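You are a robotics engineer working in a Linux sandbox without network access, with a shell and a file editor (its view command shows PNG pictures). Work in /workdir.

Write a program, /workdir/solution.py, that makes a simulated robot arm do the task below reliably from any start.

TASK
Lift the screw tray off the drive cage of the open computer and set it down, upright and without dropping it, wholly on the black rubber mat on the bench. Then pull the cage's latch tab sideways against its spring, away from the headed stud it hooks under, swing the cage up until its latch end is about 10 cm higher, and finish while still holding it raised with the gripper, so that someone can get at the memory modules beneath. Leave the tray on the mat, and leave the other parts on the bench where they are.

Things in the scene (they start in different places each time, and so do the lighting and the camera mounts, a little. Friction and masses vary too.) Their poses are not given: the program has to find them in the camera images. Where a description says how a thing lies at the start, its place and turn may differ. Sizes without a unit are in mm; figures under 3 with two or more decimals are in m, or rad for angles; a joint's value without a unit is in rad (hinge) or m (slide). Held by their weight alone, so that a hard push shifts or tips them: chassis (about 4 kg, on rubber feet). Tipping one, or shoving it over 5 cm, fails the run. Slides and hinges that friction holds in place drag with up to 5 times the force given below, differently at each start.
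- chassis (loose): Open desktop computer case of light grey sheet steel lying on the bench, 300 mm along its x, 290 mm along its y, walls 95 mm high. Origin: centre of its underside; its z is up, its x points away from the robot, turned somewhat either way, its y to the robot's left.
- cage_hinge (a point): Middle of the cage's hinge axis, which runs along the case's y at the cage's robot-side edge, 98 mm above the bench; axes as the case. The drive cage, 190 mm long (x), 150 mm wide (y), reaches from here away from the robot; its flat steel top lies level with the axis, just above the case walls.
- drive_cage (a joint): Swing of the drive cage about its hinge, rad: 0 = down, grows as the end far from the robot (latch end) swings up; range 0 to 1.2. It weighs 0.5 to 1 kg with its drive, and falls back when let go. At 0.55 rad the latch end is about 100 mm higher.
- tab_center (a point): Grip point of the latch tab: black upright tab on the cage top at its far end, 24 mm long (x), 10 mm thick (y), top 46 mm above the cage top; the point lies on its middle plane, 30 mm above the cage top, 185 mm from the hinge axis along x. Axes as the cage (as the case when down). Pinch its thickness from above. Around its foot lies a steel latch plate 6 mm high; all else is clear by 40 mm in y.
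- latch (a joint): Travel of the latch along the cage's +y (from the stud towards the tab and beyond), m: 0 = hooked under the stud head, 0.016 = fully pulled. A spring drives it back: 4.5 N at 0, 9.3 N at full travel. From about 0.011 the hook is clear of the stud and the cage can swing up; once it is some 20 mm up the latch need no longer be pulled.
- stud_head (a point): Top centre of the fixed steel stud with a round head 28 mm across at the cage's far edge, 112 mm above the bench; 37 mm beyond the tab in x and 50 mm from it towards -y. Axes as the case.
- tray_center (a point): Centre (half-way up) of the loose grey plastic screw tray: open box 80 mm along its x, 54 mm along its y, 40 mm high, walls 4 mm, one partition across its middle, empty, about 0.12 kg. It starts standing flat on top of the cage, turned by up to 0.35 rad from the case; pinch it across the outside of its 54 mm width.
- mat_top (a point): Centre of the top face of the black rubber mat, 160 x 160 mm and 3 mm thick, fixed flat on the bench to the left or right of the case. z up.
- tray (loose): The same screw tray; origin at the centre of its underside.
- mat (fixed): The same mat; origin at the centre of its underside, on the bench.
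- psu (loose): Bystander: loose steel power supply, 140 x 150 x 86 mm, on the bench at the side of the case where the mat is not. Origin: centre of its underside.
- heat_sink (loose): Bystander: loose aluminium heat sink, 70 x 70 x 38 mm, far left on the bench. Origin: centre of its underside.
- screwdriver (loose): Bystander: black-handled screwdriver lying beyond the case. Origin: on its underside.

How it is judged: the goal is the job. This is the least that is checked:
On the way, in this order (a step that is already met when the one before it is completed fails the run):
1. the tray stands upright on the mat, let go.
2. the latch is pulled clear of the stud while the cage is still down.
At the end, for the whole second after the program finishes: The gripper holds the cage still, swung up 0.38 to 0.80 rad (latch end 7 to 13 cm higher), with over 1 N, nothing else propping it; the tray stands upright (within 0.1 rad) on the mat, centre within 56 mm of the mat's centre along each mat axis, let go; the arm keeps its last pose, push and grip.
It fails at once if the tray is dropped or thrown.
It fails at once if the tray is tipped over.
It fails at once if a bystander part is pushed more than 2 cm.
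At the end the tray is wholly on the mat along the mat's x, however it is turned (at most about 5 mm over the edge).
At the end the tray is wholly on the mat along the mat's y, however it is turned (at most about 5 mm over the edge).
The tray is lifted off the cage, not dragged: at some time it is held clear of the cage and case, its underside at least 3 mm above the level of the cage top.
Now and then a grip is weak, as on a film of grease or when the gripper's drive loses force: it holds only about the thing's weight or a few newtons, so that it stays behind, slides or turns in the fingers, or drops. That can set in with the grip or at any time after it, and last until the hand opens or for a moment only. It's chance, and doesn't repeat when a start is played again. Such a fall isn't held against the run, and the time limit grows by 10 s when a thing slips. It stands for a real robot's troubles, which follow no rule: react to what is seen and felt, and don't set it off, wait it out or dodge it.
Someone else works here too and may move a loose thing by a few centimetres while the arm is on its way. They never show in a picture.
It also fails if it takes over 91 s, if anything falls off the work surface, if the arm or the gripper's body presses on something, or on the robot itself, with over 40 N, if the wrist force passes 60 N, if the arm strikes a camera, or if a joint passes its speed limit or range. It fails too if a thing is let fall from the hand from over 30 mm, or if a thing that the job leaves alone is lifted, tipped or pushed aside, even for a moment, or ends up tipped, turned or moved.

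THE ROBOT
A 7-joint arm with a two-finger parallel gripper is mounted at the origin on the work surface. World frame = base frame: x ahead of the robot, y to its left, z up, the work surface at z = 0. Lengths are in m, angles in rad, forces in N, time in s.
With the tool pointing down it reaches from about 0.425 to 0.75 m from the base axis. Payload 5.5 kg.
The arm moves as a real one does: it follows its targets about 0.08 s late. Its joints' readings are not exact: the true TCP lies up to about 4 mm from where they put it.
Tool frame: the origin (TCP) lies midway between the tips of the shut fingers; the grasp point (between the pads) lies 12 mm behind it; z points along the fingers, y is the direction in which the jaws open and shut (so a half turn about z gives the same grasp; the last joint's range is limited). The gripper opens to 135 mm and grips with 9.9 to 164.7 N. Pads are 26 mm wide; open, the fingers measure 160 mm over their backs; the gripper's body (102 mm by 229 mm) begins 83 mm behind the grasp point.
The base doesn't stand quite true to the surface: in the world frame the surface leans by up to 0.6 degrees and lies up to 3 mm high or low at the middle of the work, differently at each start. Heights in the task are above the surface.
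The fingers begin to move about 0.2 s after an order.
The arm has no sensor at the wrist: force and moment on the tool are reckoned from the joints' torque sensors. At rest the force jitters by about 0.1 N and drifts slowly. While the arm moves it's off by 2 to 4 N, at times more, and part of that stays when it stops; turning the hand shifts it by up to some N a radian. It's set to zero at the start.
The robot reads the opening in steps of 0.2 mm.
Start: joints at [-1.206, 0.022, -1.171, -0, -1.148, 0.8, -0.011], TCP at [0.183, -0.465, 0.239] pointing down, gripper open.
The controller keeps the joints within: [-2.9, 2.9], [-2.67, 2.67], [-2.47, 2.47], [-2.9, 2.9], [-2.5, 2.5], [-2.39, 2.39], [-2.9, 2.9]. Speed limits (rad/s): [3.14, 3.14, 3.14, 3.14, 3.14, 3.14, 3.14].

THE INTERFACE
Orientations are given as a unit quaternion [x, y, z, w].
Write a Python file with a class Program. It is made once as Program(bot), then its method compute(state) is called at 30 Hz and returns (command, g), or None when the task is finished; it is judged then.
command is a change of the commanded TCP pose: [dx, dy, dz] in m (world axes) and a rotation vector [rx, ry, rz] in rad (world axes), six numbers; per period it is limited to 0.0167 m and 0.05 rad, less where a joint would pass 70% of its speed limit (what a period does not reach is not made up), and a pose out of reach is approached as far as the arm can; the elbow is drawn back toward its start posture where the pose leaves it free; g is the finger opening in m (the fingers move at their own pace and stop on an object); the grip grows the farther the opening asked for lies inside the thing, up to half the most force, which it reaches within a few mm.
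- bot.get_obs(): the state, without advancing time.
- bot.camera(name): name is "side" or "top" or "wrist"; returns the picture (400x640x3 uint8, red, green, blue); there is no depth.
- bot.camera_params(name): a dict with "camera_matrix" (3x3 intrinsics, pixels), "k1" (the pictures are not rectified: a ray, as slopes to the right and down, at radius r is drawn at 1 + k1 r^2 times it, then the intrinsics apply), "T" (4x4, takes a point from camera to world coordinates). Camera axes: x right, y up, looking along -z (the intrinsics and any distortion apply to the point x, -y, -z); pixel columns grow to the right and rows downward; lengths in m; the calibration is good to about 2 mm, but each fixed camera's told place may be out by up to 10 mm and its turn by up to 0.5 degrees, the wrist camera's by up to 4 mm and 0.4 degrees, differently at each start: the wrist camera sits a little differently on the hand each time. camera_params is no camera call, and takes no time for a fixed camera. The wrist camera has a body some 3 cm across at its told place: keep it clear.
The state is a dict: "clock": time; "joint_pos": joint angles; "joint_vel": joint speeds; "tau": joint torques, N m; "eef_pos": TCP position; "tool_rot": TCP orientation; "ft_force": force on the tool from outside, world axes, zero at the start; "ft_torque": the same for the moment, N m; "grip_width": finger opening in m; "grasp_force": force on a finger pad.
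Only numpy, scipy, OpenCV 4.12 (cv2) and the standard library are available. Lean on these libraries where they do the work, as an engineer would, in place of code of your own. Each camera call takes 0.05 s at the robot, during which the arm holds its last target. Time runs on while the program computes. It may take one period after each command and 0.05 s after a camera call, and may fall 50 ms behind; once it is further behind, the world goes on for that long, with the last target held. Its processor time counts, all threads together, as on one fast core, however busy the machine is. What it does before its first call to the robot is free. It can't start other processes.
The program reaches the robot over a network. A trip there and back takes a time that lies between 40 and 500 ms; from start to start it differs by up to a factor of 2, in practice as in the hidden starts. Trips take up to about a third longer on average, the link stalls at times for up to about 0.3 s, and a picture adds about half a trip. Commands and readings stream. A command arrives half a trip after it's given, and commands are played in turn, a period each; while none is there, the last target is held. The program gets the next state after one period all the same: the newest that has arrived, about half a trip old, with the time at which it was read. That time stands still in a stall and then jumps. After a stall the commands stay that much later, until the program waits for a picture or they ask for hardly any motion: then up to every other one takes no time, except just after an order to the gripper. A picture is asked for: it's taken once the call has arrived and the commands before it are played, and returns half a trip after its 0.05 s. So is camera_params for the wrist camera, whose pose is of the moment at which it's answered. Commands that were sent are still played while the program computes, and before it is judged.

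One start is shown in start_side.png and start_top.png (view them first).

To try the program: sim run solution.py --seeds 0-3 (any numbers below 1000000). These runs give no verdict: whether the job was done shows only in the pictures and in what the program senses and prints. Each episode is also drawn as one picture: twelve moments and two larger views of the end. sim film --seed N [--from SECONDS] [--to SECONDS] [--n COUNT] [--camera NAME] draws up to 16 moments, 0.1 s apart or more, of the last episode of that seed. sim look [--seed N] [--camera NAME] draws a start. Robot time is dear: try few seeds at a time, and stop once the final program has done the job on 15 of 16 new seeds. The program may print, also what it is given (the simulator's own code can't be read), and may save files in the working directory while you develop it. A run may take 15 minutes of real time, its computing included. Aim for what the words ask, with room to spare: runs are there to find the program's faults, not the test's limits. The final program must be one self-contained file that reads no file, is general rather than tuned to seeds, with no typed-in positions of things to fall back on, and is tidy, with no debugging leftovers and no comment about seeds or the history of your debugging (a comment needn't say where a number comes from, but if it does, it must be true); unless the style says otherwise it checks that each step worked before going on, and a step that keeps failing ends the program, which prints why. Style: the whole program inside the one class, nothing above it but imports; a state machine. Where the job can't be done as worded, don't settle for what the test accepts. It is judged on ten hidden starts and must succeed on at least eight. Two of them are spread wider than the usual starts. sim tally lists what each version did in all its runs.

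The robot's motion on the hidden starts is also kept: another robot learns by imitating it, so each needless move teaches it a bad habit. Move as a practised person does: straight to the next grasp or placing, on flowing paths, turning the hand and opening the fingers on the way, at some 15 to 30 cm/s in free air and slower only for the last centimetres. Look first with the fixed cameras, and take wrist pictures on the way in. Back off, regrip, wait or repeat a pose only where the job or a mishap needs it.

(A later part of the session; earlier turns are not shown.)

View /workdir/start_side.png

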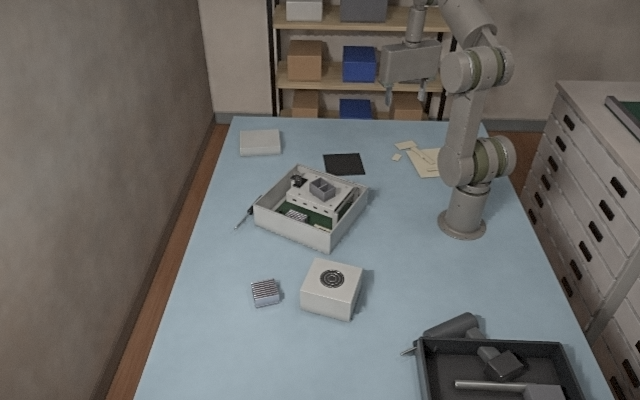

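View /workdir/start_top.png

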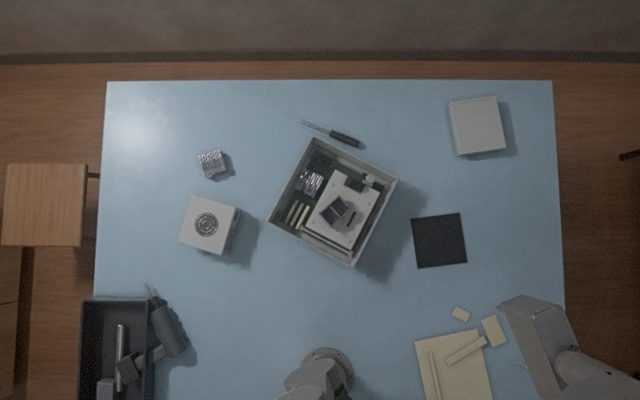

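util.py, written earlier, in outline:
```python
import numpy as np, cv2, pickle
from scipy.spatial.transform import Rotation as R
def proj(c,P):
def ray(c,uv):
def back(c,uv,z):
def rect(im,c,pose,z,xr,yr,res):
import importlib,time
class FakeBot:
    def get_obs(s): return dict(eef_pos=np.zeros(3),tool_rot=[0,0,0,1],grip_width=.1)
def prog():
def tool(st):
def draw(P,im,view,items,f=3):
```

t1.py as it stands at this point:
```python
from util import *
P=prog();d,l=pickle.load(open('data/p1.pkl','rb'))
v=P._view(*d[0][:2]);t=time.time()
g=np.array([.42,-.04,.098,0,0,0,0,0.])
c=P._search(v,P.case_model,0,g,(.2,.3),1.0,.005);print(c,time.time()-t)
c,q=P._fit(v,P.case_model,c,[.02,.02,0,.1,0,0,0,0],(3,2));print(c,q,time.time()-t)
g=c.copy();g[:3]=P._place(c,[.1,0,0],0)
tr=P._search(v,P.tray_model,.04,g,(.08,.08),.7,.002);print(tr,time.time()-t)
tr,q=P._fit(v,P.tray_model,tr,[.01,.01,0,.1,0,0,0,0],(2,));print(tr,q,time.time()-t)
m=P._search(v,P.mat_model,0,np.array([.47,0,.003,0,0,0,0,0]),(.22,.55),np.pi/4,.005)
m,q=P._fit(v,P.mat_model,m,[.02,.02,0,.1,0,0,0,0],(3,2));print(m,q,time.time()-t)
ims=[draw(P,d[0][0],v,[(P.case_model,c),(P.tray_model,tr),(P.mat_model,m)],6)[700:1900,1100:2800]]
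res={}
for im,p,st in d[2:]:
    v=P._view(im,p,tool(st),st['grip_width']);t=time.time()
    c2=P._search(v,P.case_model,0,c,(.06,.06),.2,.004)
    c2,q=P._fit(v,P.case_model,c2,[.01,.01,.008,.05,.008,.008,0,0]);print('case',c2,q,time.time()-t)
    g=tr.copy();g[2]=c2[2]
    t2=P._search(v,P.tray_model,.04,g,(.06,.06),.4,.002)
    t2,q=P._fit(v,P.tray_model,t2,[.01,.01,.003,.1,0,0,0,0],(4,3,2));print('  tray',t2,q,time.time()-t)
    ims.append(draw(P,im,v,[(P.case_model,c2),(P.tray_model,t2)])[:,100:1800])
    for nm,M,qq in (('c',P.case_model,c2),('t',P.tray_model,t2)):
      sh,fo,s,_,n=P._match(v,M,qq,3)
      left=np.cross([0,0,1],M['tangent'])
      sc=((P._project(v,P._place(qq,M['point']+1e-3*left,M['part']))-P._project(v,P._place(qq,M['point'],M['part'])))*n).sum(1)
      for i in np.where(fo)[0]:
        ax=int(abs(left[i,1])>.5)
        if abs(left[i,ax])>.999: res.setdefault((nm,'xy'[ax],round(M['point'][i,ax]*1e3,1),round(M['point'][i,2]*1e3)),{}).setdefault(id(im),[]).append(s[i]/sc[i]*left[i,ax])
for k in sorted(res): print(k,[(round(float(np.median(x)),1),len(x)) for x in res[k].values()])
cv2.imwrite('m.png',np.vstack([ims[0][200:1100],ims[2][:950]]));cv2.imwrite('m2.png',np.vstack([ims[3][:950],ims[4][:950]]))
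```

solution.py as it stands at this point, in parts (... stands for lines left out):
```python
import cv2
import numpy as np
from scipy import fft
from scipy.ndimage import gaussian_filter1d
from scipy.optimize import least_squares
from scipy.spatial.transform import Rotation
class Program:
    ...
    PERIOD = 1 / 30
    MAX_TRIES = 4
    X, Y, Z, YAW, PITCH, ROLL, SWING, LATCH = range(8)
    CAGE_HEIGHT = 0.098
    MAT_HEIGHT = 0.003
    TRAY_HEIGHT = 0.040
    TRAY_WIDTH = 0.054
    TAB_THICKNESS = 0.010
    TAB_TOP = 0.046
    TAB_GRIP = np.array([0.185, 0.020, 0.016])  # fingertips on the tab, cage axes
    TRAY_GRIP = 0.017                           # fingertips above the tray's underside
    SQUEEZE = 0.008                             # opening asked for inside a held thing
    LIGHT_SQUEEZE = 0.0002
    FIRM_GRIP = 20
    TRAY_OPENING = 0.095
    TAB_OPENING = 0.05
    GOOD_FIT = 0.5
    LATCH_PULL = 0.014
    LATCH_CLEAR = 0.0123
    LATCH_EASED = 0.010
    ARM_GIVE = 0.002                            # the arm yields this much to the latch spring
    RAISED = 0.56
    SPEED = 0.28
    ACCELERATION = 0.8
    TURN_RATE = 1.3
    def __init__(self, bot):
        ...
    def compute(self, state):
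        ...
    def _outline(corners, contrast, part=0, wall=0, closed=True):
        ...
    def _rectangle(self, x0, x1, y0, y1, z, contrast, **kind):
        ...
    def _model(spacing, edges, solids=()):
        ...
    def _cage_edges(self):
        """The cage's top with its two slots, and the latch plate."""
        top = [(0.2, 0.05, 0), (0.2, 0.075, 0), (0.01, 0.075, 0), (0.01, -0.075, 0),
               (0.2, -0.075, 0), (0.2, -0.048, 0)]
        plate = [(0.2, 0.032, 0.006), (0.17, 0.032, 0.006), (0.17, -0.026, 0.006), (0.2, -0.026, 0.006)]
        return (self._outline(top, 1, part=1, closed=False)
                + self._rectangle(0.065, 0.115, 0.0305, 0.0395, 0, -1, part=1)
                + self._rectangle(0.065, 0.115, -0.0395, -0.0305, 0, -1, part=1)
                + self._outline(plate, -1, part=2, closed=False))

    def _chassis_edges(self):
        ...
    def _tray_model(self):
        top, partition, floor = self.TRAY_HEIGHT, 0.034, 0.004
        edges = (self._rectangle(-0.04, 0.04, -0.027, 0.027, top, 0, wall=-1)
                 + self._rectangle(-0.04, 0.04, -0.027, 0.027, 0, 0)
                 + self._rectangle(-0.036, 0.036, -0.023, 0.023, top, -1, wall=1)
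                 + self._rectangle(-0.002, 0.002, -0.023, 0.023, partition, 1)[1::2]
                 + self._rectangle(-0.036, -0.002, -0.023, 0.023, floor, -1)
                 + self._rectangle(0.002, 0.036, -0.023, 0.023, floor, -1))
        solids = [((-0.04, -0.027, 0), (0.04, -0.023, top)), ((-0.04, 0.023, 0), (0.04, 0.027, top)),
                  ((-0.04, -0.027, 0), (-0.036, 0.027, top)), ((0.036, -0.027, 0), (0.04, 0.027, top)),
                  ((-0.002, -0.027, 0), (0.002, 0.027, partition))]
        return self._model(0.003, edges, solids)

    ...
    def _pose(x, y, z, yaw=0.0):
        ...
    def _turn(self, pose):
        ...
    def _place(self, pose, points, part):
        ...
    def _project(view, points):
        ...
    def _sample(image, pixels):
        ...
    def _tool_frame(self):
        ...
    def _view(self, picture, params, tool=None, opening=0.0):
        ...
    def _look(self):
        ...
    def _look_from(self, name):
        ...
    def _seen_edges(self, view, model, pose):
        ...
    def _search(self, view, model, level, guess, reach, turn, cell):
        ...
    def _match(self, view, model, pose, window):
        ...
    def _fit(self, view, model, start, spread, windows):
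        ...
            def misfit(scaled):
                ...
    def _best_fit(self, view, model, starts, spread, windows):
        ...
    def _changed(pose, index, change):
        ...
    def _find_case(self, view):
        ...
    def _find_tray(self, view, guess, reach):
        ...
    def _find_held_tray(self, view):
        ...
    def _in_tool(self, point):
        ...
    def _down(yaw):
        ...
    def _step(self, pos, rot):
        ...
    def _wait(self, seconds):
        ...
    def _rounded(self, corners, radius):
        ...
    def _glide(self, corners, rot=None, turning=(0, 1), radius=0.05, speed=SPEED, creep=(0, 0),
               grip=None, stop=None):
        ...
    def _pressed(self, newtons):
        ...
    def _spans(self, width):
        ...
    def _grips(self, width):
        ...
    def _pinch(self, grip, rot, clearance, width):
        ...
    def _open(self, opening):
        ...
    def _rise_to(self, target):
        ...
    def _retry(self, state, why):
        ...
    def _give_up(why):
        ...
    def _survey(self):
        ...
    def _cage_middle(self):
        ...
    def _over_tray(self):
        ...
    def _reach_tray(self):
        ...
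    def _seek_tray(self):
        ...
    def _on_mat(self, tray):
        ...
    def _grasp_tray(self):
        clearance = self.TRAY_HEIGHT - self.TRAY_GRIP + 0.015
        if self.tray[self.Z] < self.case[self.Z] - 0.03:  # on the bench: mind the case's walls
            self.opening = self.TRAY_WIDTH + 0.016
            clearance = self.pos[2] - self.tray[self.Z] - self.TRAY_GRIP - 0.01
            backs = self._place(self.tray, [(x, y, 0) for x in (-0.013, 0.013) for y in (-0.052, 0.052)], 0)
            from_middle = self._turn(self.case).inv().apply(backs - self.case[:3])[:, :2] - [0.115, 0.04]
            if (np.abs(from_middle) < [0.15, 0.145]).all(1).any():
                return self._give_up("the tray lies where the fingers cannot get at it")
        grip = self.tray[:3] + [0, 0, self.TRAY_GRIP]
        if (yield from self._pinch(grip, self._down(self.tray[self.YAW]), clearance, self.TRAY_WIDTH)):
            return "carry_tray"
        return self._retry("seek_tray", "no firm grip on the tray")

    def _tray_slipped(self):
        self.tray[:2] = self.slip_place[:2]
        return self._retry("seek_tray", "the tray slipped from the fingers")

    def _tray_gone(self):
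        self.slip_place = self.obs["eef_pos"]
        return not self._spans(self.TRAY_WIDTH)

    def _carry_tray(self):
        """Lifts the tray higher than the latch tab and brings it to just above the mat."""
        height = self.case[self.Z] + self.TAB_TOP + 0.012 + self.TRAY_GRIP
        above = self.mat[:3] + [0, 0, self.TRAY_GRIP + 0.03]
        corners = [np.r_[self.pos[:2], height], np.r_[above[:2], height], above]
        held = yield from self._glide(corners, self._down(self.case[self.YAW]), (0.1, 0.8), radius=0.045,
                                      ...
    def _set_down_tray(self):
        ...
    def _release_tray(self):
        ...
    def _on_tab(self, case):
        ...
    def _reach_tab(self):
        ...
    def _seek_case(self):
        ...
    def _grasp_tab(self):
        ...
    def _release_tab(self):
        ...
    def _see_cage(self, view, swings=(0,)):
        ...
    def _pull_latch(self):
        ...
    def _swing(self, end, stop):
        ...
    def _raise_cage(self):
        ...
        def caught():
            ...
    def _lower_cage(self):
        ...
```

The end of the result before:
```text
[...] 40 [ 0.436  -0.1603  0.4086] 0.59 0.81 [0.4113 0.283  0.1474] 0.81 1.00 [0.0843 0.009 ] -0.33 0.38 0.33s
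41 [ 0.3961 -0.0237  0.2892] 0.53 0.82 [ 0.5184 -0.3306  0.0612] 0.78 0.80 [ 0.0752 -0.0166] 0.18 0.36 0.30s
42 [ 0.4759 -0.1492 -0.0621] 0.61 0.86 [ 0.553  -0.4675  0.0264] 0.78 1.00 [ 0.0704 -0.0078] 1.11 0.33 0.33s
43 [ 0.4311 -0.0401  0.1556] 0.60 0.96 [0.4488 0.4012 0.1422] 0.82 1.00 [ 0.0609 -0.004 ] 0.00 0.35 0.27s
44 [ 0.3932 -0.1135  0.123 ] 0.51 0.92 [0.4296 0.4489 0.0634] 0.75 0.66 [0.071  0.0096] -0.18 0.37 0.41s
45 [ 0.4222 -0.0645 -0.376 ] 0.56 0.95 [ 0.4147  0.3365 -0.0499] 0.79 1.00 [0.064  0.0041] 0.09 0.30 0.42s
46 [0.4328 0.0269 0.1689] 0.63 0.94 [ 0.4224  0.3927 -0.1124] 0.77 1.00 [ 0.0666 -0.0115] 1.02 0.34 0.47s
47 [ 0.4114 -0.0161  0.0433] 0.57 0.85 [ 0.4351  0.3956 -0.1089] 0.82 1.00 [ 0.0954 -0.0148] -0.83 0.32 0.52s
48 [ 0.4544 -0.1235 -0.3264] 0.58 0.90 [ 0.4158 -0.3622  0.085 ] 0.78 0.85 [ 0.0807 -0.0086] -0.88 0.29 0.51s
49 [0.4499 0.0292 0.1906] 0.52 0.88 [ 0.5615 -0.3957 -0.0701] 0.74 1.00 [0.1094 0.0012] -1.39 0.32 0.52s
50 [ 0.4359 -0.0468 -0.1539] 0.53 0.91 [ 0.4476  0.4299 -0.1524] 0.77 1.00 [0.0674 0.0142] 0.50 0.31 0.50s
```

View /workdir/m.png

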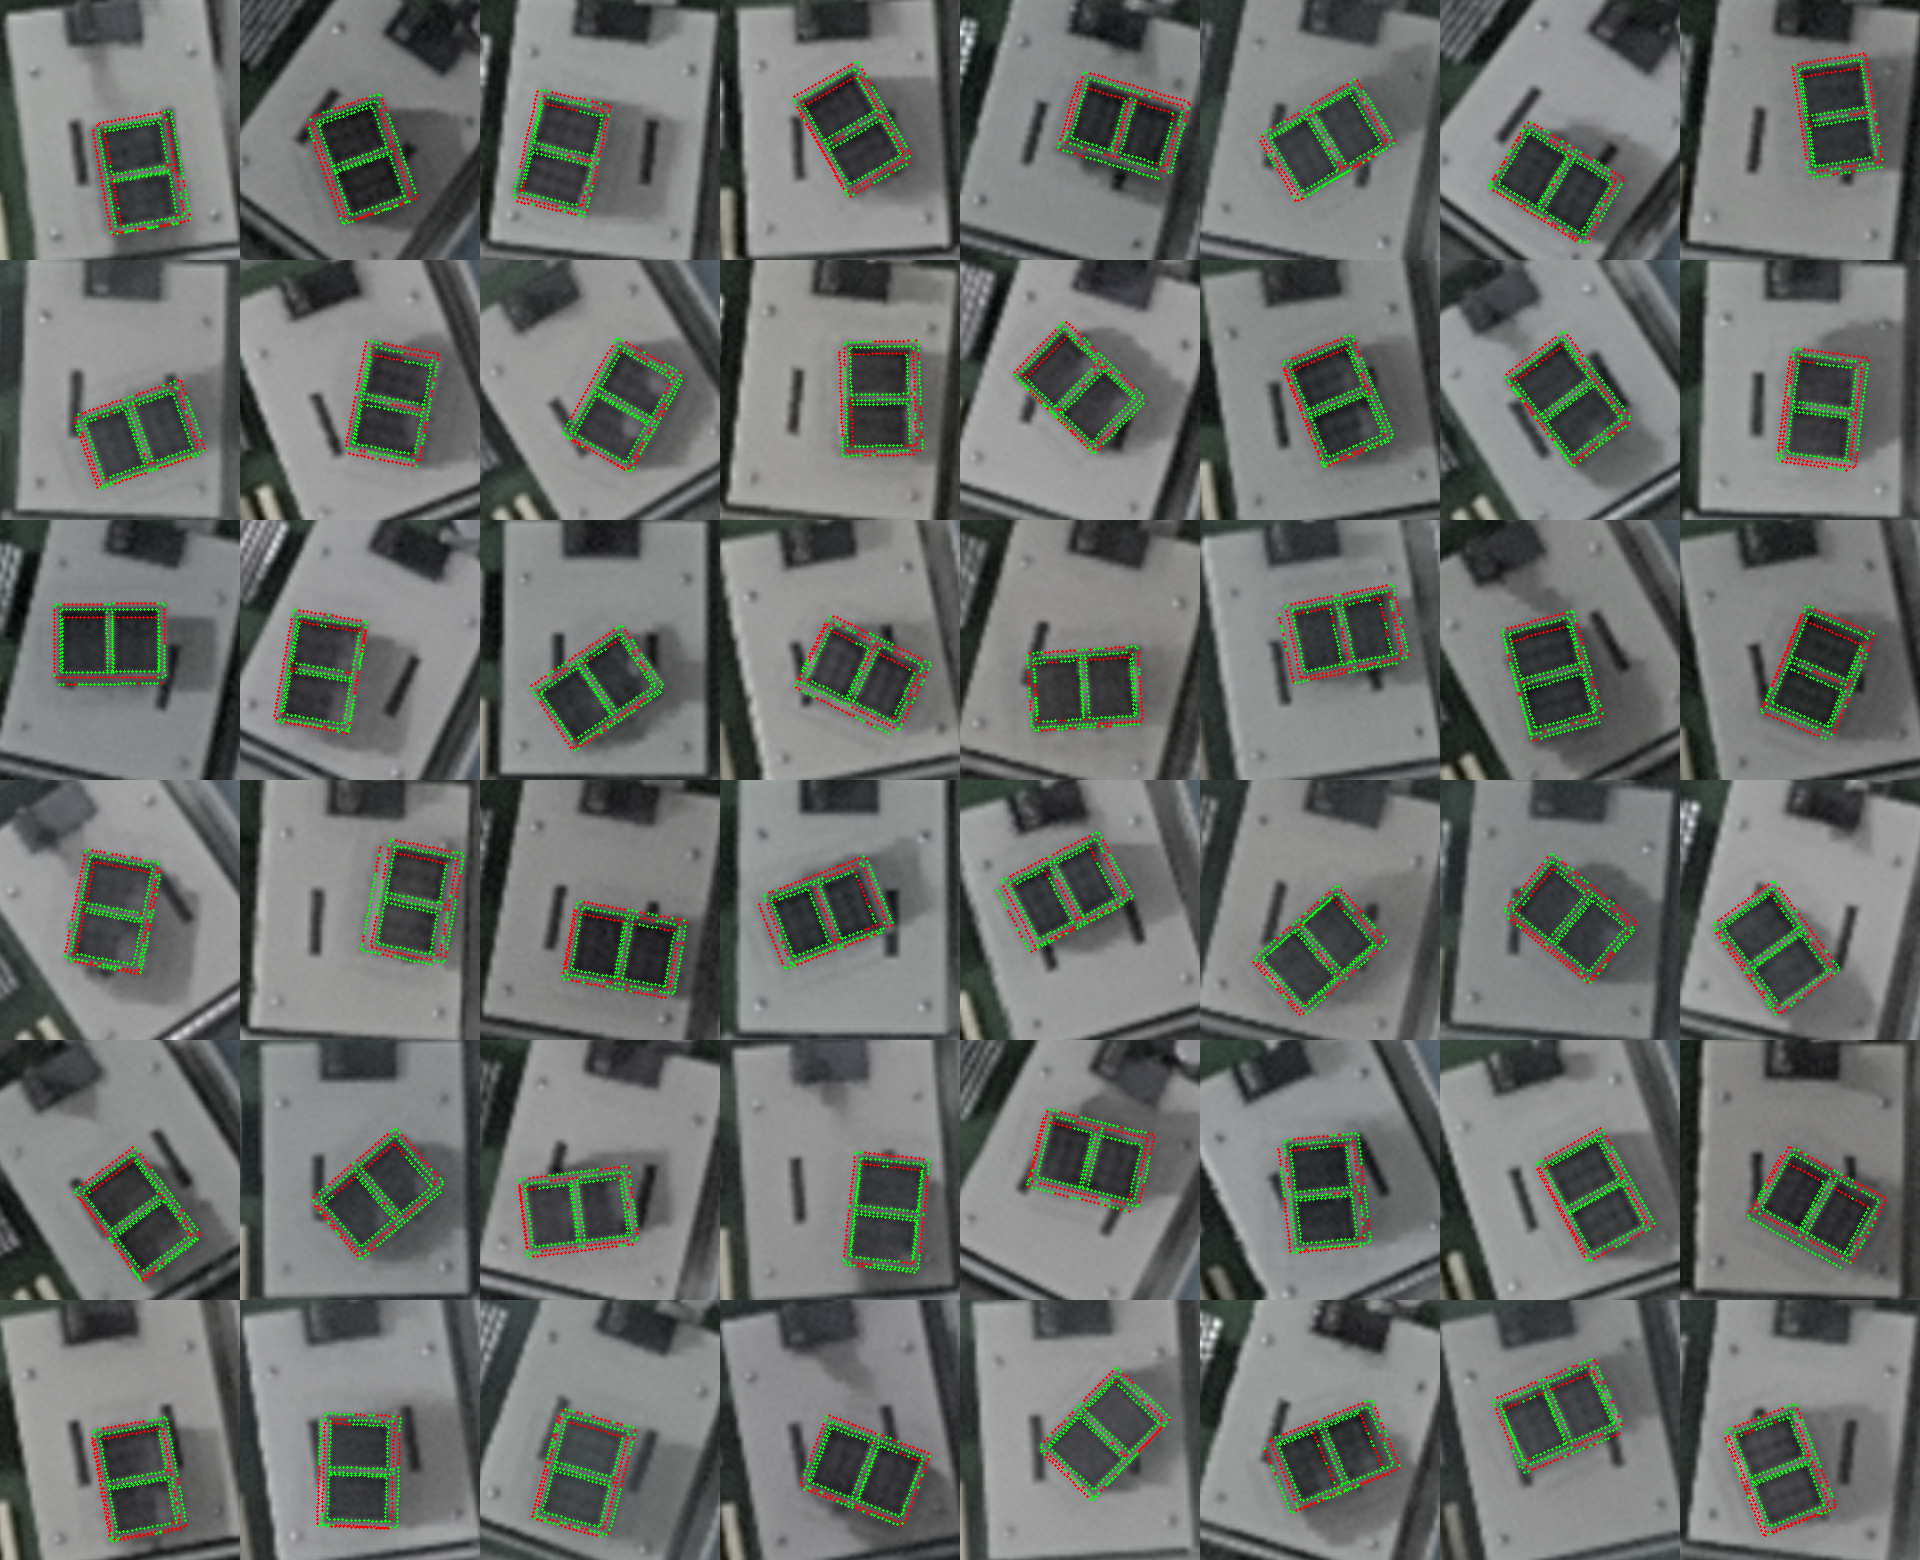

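```bash
cd /workdir; cat > t3.py <<'E'
from util import *
import sys
P=prog();ims=[];res={}
def resid(nm,v,M,qq):
    sh,fo,s,_,n=P._match(v,M,qq,3);left=np.cross([0,0,1],M['tangent'])
    sc=((P._project(v,P._place(qq,M['point']+1e-3*left,M['part']))-P._project(v,P._place(qq,M['point'],M['part'])))*n).sum(1)
    for i in np.where(fo)[0]:
        ax=int(abs(left[i,1])>.5)
        res.setdefault((nm,'xy'[ax],float(round(M['point'][i,ax]*1e3,1)),round(M['point'][i,2]*1e3)),{}).setdefault(len(ims),[]).append(s[i]/sc[i]*left[i,ax])
for n in sys.argv[1].split(','):
  D=load(n);P.case=[f for f in D['fits'] if f[1]=='case'][0][3]
  for i,(im,p,t,o,st) in enumerate(D['views'][:7]):
    if t is None: continue
    v=P._view(im,p,t,o);P.obs=dict(eef_pos=t[:3,3],tool_rot=R.from_matrix(t[:3,:3]).as_quat());it=[];t0=time.time()
    if st in('reach_tray','seek_tray','reach_tab'):
        ok=P._find_case(v);q=P._fit(v,P.cage_model,P.case,[1e-9]+[0]*7,(2,))[1];print(n,i,st,'case',P.case,f'{q:.2f}',P._place(P.case,[.1,0,0],0),P._place(P.case,P.TAB_GRIP,0));it.append((P.cage_model,P.case));resid('c',v,*it[-1])
    if st in('reach_tray','seek_tray'):
        tr,s=P._find_tray(v,P._cage_middle(),.09);t2,q=P._fit(v,P.tray_model,tr,[.003,.003,.004,.03,0,0,0,0],(3,2));print('      tray',tr[:4],f'{s:.2f}',t2[:4],f'{q:.2f}');it.append((P.tray_model,t2));resid('t',v,*it[-1])
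        if st=='seek_tray':
            b=P._pose(*tr[:2],0);x,s=P._find_tray(v,b,.15);print('      ghost on bench',x[:4],f'{s:.2f}',P._fit(v,P.tray_model,x,[.003,.003,.002,.03,0,0,0,0],(3,2))[1])
    if st=='set_down_tray':
        t2,q=P._find_held_tray(v);print(n,i,'held',t2[:5],f'{q:.2f}',P._in_tool(t2[:3]));it.append((P.tray_model,t2));resid('t',v,*it[-1])
    if st in('pull_latch',):
        g=P.case.copy();g[7]=.014;t2,q=P._fit(v,P.cage_model,g,[.003,.003,.003,.01,.004,.004,0,.005],(6,3,2));print(n,i,st,t2,f'{q:.2f}',P._place(t2,P.TAB_GRIP,0));it.append((P.cage_model,t2));resid('c',v,*it[-1])
    if it: ims.append(draw(P,im,v,it,2)[:620,300:940])
for k in sorted(res):
    a=[np.median(x) for x in res[k].values() if len(x)>1]
    if a: print(k,round(float(np.median(a)),1),np.round(a,1))
while len(ims)%3: ims.append(ims[0]*0)
cv2.imwrite('m.png',np.vstack([np.hstack(ims[i:i+3]) for i in range(0,min(12,len(ims)),3)]))
E
python3 t3.py 3,2,0
```

View /workdir/m.png

```text
3 1 reach_tray case [ 0.4296  0.0104  0.098  -0.0946 -0.0001  0.0004  0.      0.    ] 0.80 [0.5292 0.0009 0.098 ] [0.6157 0.0128 0.114 ]
      tray [ 0.5112  0.0309  0.098  -0.2394] 0.39 [ 0.5116  0.0317  0.0973 -0.2679] 0.68
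3 2 seek_tray case [ 0.4287  0.0108  0.0998 -0.0943 -0.0005  0.0002  0.      0.    ] 0.85 [0.5282 0.0014 0.0999] [0.6147 0.0133 0.1159]
      tray [ 0.5112  0.0354  0.0999 -0.2791] 0.45 [ 0.5122  0.0347  0.0957 -0.2758] 0.68
      ghost on bench [0.5662 0.0234 0.     1.3336] 0.26 0.3591979075850043
3 4 seek_tray case [ 0.4309  0.0107  0.1001 -0.0936 -0.0003 -0.      0.      0.    ] 0.83 [0.5305 0.0013 0.1001] [0.617  0.0133 0.1161]
      tray [ 0.5135  0.0353  0.1001 -0.2784] 0.44 [ 0.5144  0.0346  0.096  -0.2761] 0.62
      ghost on bench [0.5695 0.0193 0.     1.2536] 0.25 0.35439560439560436
3 6 seek_tray case [ 0.4299  0.0102  0.1    -0.0937 -0.0003 -0.      0.      0.    ] 0.84 [0.5295 0.0009 0.1   ] [0.616  0.0128 0.116 ]
      tray [ 0.5125  0.0339  0.1    -0.2785] 0.44 [ 0.5132  0.0343  0.0965 -0.2715] 0.64
      ghost on bench [0.5675 0.0189 0.     1.2936] 0.24 0.41325196163905836
2 1 reach_tray case [ 0.4381 -0.0383  0.0962 -0.6188  0.0029  0.003   0.      0.    ] 0.76 [ 0.5195 -0.0963  0.0959] [ 0.6004 -0.1294  0.1117]
      tray [ 0.4985 -0.0923  0.0959  0.3452] 0.43 [ 0.4989 -0.0921  0.0956  0.3465] 0.45
2 2 held [ 0.4258 -0.4426  0.0378 -0.6157  0.    ] 0.78 [0.0015 0.0013 0.0132]
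2 4 reach_tab case [ 0.4389 -0.0408  0.098  -0.615   0.001   0.0023  0.      0.    ] 0.95 [ 0.5206 -0.0985  0.0979] [ 0.6015 -0.1312  0.1139]
2 5 pull_latch [ 0.4386 -0.0418  0.0978 -0.6137  0.0022  0.0048  0.      0.0168] 0.97 [ 0.6014 -0.1321  0.1135]
0 1 reach_tray case [ 0.4131 -0.1238  0.0991  0.1016  0.0009  0.0008  0.      0.    ] 0.90 [ 0.5126 -0.1136  0.099 ] [ 0.5952 -0.0851  0.115 ]
      tray [ 0.4806 -0.1206  0.099   0.1416] 0.44 [ 0.4803 -0.1196  0.0994  0.1452] 0.74
0 2 held [ 0.3731  0.2711  0.0358  0.1037 -0.0225] 0.83 [ 0.0008 -0.0021  0.0158]
0 3 held [0.3802 0.2585 0.0049 0.1056 0.    ] 0.74 [-0.0002  0.0006  0.0174]
0 4 reach_tab case [ 0.4133 -0.1226  0.1001  0.1082  0.0004 -0.0001  0.      0.    ] 0.88 [ 0.5127 -0.1118  0.1   ] [ 0.595  -0.0827  0.116 ]
0 5 pull_latch [ 0.4132 -0.1224  0.1002  0.1071  0.0024  0.0017  0.      0.0129] 0.91 [ 0.5951 -0.0827  0.1158]
('c', 'x', 10.0, 0) 0.0 [-0.   0.   0.   0.   0.1  0. ]
('c', 'x', 65.0, 0) 0.8 [ 1.1 -0.1  0.7  0.8  1.2  1.2  1.3  0.5  0.9  0.4]
('c', 'x', 115.0, 0) -0.1 [-0.5 -1.  -0.7  0.1 -0.   0.3 -0.7 -0.  -0.1]
('c', 'x', 170.0, 6) -1.0 [-1.8 -0.2 -0.1 -1.4 -1. ]
('c', 'x', 200.0, 0) 0.1 [-0.4  0.1  0.1  0.7  0. ]
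('c', 'y', -75.0, 0) -0.0 [-0.  -0.  -0.  -0.1 -0.   0.1  0.   0.   0.   0. ]
('c', 'y', -39.5, 0) 0.1 [ 0.1  0.1  0.1  0.1  0.1 -0.  -0.2  0.1 -0.2 -0.2]
('c', 'y', -30.5, 0) -0.1 [-0.1 -0.2 -0.1 -0.3 -0.  -0.1  0.1  0.   0.1]
('c', 'y', -26.0, 6) 0.5 [1.2 0.  0.9 0. ]
('c', 'y', 30.5, 0) -0.3 [-0.5  0.3 -1.6  0.7 -0.3 -0.4 -0.4 -0.2 -0.2 -0.4]
('c', 'y', 32.0, 6) 0.1 [-0.2  0.3]
('c', 'y', 39.5, 0) -0.2 [-1.5 -0.5 -0.4  0.6 -0.1 -0.6 -0.3 -0.2 -0.1  0. ]
('c', 'y', 75.0, 0) 0.1 [-0.   0.1 -0.  -0.   0.5  0.2  0.2  0.2  0.   0.1]
('t', 'x', -40.0, 0) 0.0 [ 0.4  0.   0.1  0.3  1.6 -0.  -0.5 -0.1 -0.3]
('t', 'x', -40.0, 40) 0.4 [-0.1 -0.7  0.5 -1.4  0.7  0.1  1.1  0.5  0.4]
('t', 'x', -36.0, 40) -0.1 [-0.5 -0.3 -0.5 -0.3 -0.1 -0.   0.4  0.   0.1]
('t', 'x', -2.0, 4) 0.6 [ 0.2  0.7  0.9  1.2  0.6 -0.3  0.8  0.4 -0.2]
('t', 'x', -2.0, 34) -0.3 [-0.7 -0.3 -0.1 -0.1 -0.8 -0.2 -0.5 -0.5 -0.1]
('t', 'x', 2.0, 34) 0.7 [0.5 0.7 0.8 0.7 0.1 0.8 0.5 0.4 0.8]
('t', 'x', 36.0, 4) 1.3 [ 0.5  1.4  1.2  1.7  1.8 -0.4]
('t', 'x', 36.0, 40) -0.2 [-0.  -0.2 -0.2 -0.9 -0.8]
('t', 'x', 40.0, 40) -0.2 [-0.  -0.2 -0.2 -2.7 -1.4]
('t', 'y', -27.0, 40) 0.2 [ 0.1  0.2  0.2  0.3  0.3 -0.1 -0.8  0.4  0.1]
('t', 'y', -23.0, 4) -0.2 [-0.2 -0.  -0.3 -0.2 -0.   0.3 -0.2 -0.4 -0.6]
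('t', 'y', -23.0, 40) 0.2 [ 0.6  2.4  0.2  0.4 -0.   0.1  0.4 -0.  -0.1]
('t', 'y', 23.0, 4) 0.7 [ 0.9 -0.6  1.8  1.5  0.9  0.1  0.1  0.4]
('t', 'y', 23.0, 40) -0.6 [-1.  -0.2 -0.5 -0.6 -0.6  0.3 -0.2 -0.9 -0.6]
('t', 'y', 27.0, 0) 0.0 [0.]
('t', 'y', 27.0, 40) -0.4 [-1.8 -1.5 -1.7 -0.5 -0.3  0.1 -0.4 -0. ]
```

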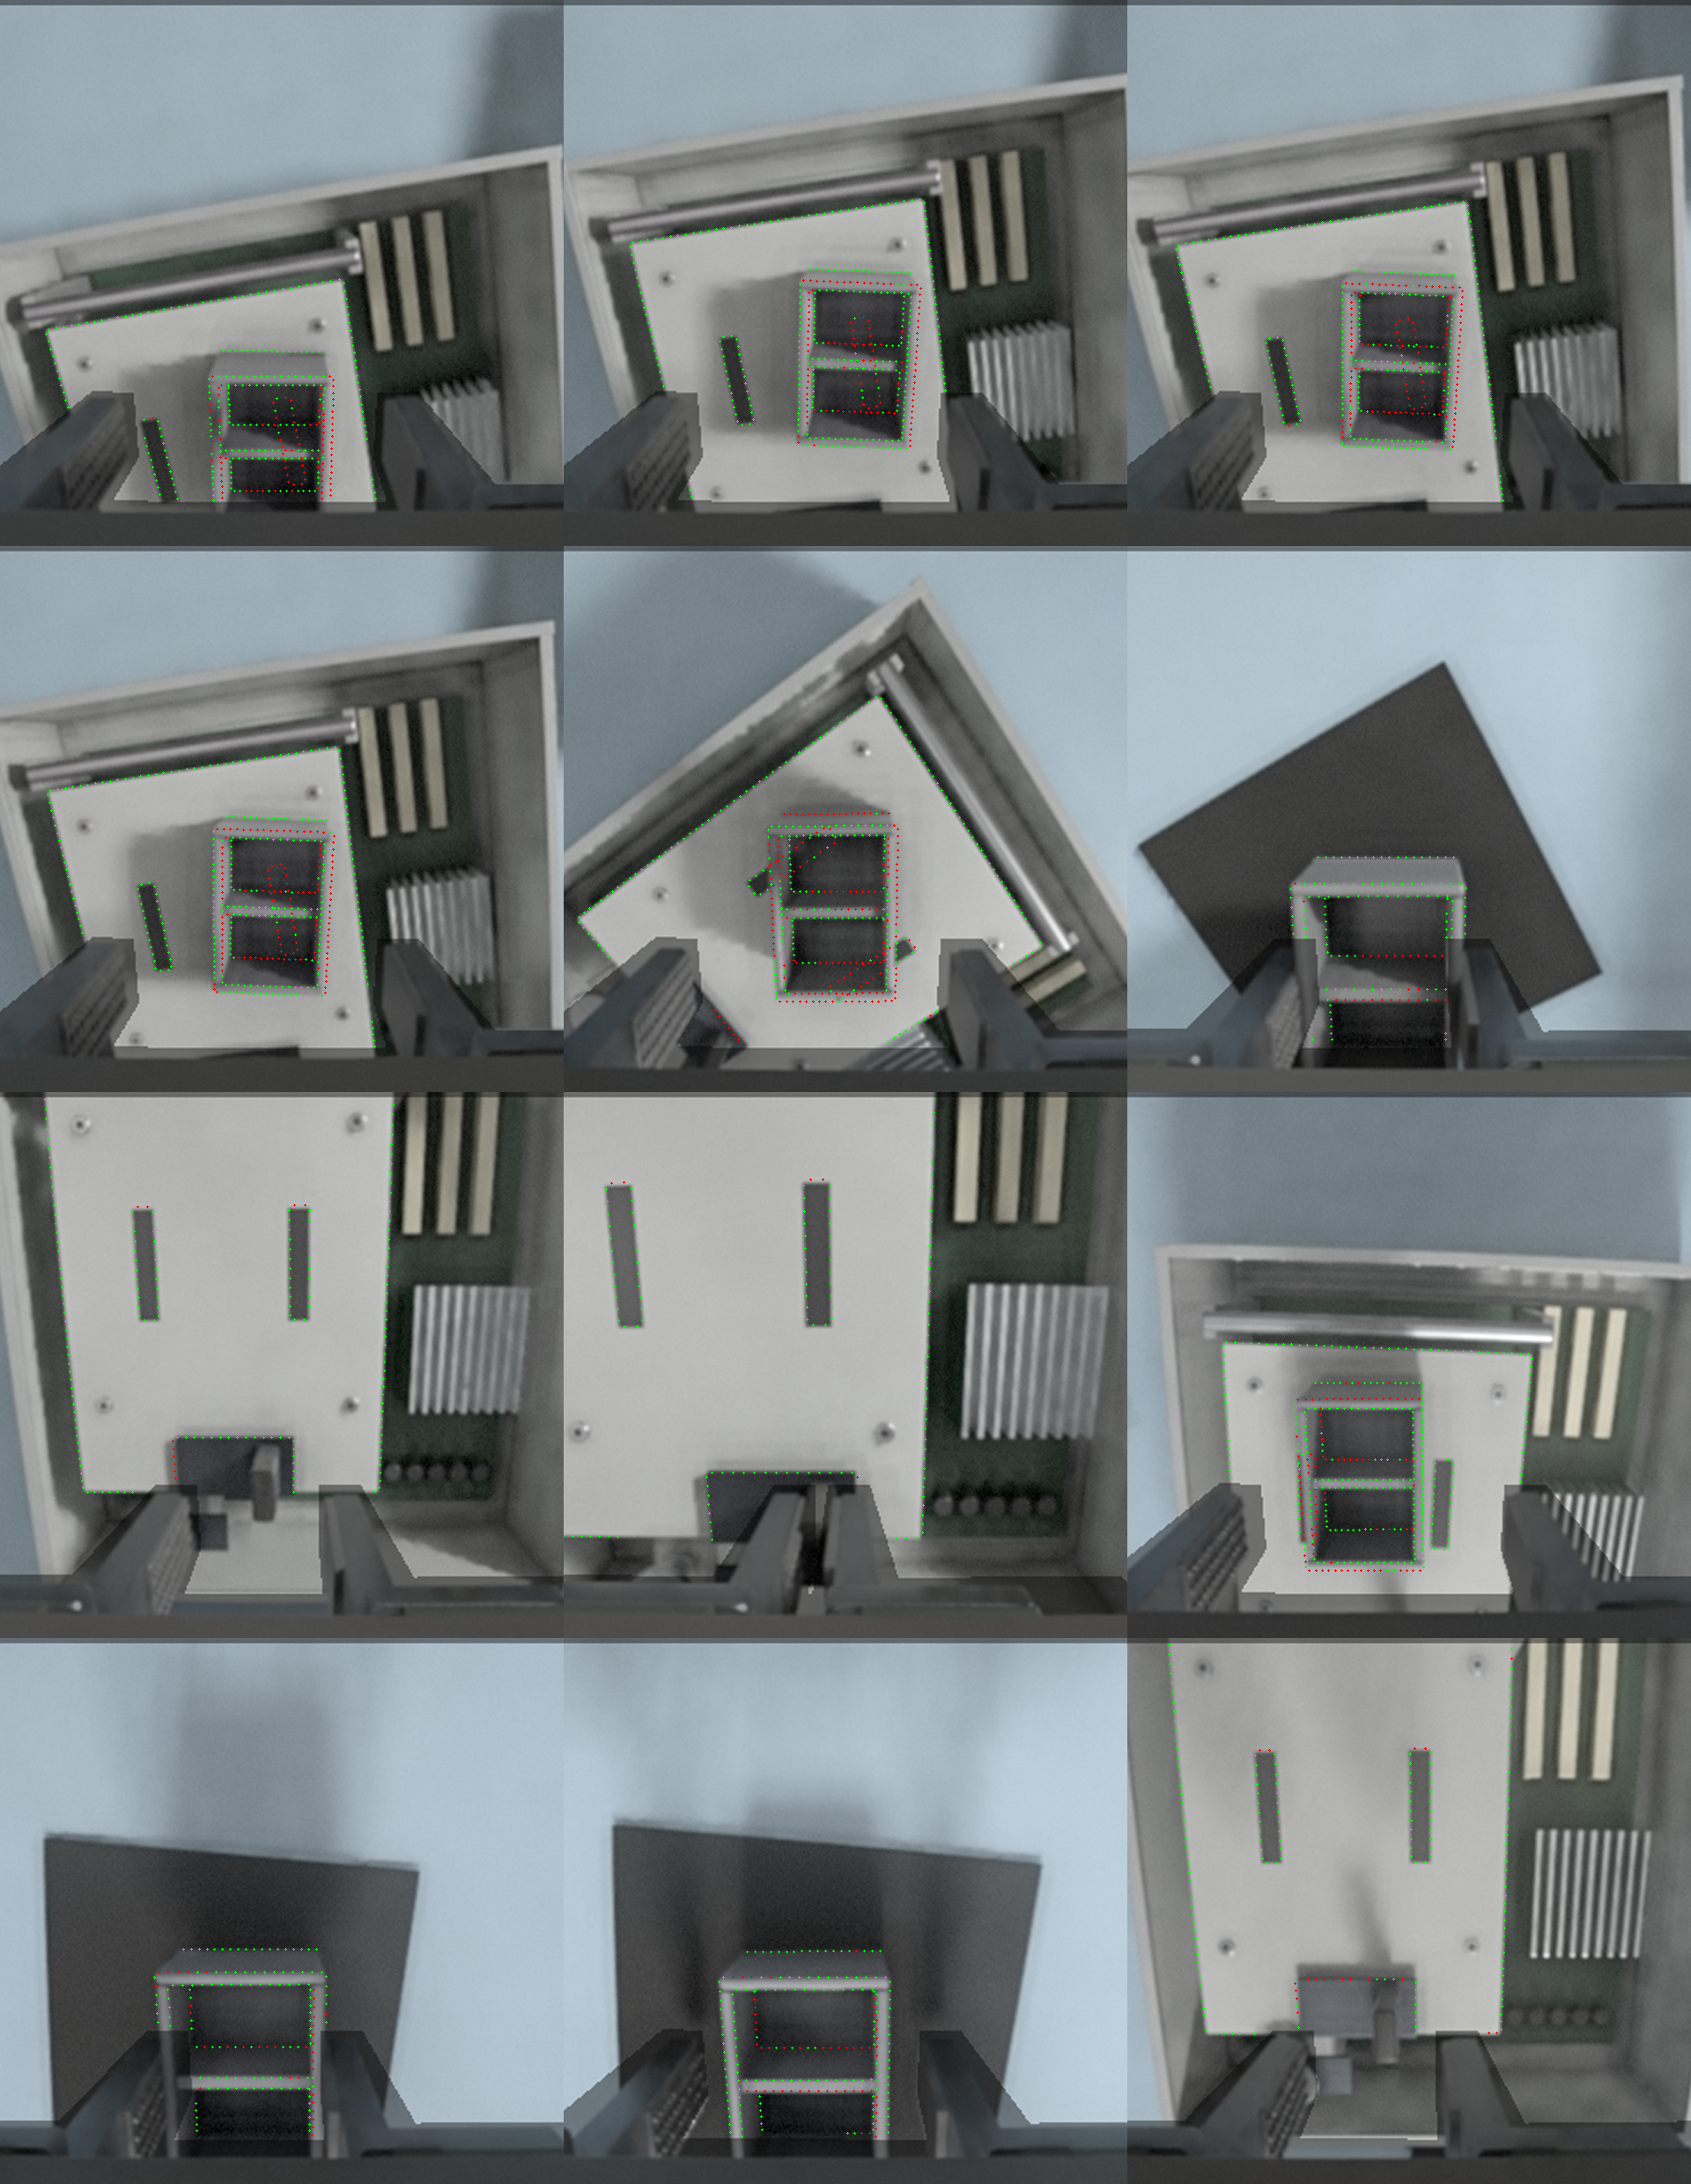

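```bash
cd /workdir; sed -i 's/self.TRAY_HEIGHT, 0.034, 0.004/self.TRAY_HEIGHT, 0.034, 0.006/; s/_rectangle(0.065, 0.115/_rectangle(0.066, 0.115/; s/(0.17, 0.032, 0.006), (0.17, -0.026, 0.006), (0.2, -0.026, 0.006)/(0.1695, 0.032, 0.006), (0.1695, -0.0253, 0.006), (0.2, -0.0253, 0.006)/' solution.py; cat > t4.py <<'E'
from util import *
P=prog();d,l=pickle.load(open('data/p1.pkl','rb'))
V=[(im,p,tool(st),st['grip_width'],(.38,.255)) for im,p,st in d[2:5]]+[x[:4]+((.38,.255),) for x in load(0)['views'][2:4]]+[x[:4]+((.417,-.447),) for x in load(2)['views'][2:4]]
ims=[]
for im,p,t,o,g in V:
    v=P._view(im,p,t,o);m,s=P._search(v,P.mat_model,0,P._pose(*g,.003),(.03,.03),.2,.002)
    a,q=P._fit(v,P.mat_model,m,[.01,.01,.02,.05,0,0,0,0],(7,3,2,2));b,q2=P._fit(v,P.mat_model,a,[.01,.01,.02,.05,.05,.05,0,0],(3,2,2));print(t[:3,3],a[:4],round(q,2),b[:6],round(q2,2))
    ims.append(draw(P,im,v,[(P.mat_model,a)],4)[300:1200,600:1600])
cv2.imwrite('m.png',np.hstack([ims[3],ims[5]]))
for n in (0,2):
    D=load(n)
    for f in D['fits']:
        if f[0] in (1,2,3): print(f[0],f[1],f[3][:5],round(f[4],2))
    print([round(x[0]['eef_pos'][2],4) for x in D['log'] if x[3]=='carry_tray'][0])
E
python3 t4.py
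```

View /workdir/m.png

```text
[ 0.44   -0.1206  0.2705] [0.3775 0.2588 0.0016 0.0085] 1.0 [0.3777 0.2595 0.0008 0.013  0.0115 0.0059] 1.0
[ 0.475  -0.1004  0.1905] [0.3777 0.2581 0.0016 0.0087] 1.0 [ 0.3778  0.2577  0.0017  0.011   0.0097 -0.0081] 1.0
[ 0.6002 -0.0905  0.2504] [0.3763 0.257  0.0039 0.0112] 0.84 [0.3762 0.2572 0.0042 0.0137 0.0143 0.0025] 0.84
[0.3737 0.2732 0.0516] [0.3801 0.255  0.0017 0.0144] 0.96 [0.38   0.2549 0.0014 0.0127 0.0135 0.002 ] 0.98
[0.3801 0.2579 0.0224] [0.3798 0.2572 0.0027 0.0133] 0.86 [0.3798 0.2571 0.0023 0.0136 0.0103 0.0008] 0.86
[ 0.4262 -0.4445  0.051 ] [ 0.4164 -0.4458 -0.006  -0.1089] 1.0 [ 0.4164 -0.446  -0.0056 -0.1084  0.0009  0.0114] 1.0
[ 0.417  -0.4483  0.0098] [ 0.4155 -0.4468 -0.0045 -0.1089] 0.92 [ 0.4155 -0.4469 -0.0045 -0.1086  0.0024  0.003 ] 0.92
1 case [ 0.414  -0.1237  0.0991  0.1017  0.0097] 0.83
1 tray [ 0.4817 -0.1195  0.0956  0.1469  0.    ] 0.82
2 tray [ 0.3736  0.2705  0.0331  0.0988 -0.0127] 0.85
2 mat [0.3801 0.255  0.0018 0.0143 0.    ] 0.8
3 tray [0.3406 0.2543 0.0042 0.0983 0.    ] 0.48
0.113
1 case [ 0.4381 -0.0383  0.0928 -0.6176 -0.0029] 0.69
1 tray [ 0.4998 -0.0924  0.0924  0.3594  0.    ] 0.67
1 tray [ 0.4616 -0.1063  0.0933  0.3419  0.    ] 0.34
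1 tray [ 0.5329 -0.0801  0.0929  0.3492  0.    ] 0.41
2 mat [ 0.4164 -0.4458 -0.0057 -0.1091  0.    ] 0.92
2 tray [ 0.4256 -0.4425  0.0384 -0.6184  0.    ] 0.93
3 tray [ 0.4161 -0.448  -0.0024 -0.6223  0.    ] 0.8
3 tray [ 0.3847 -0.4253 -0.0057 -0.6102  0.    ] 0.33
3 tray [ 0.4458 -0.4708 -0.0058 -0.6339  0.    ] 0.68
0.1103
```

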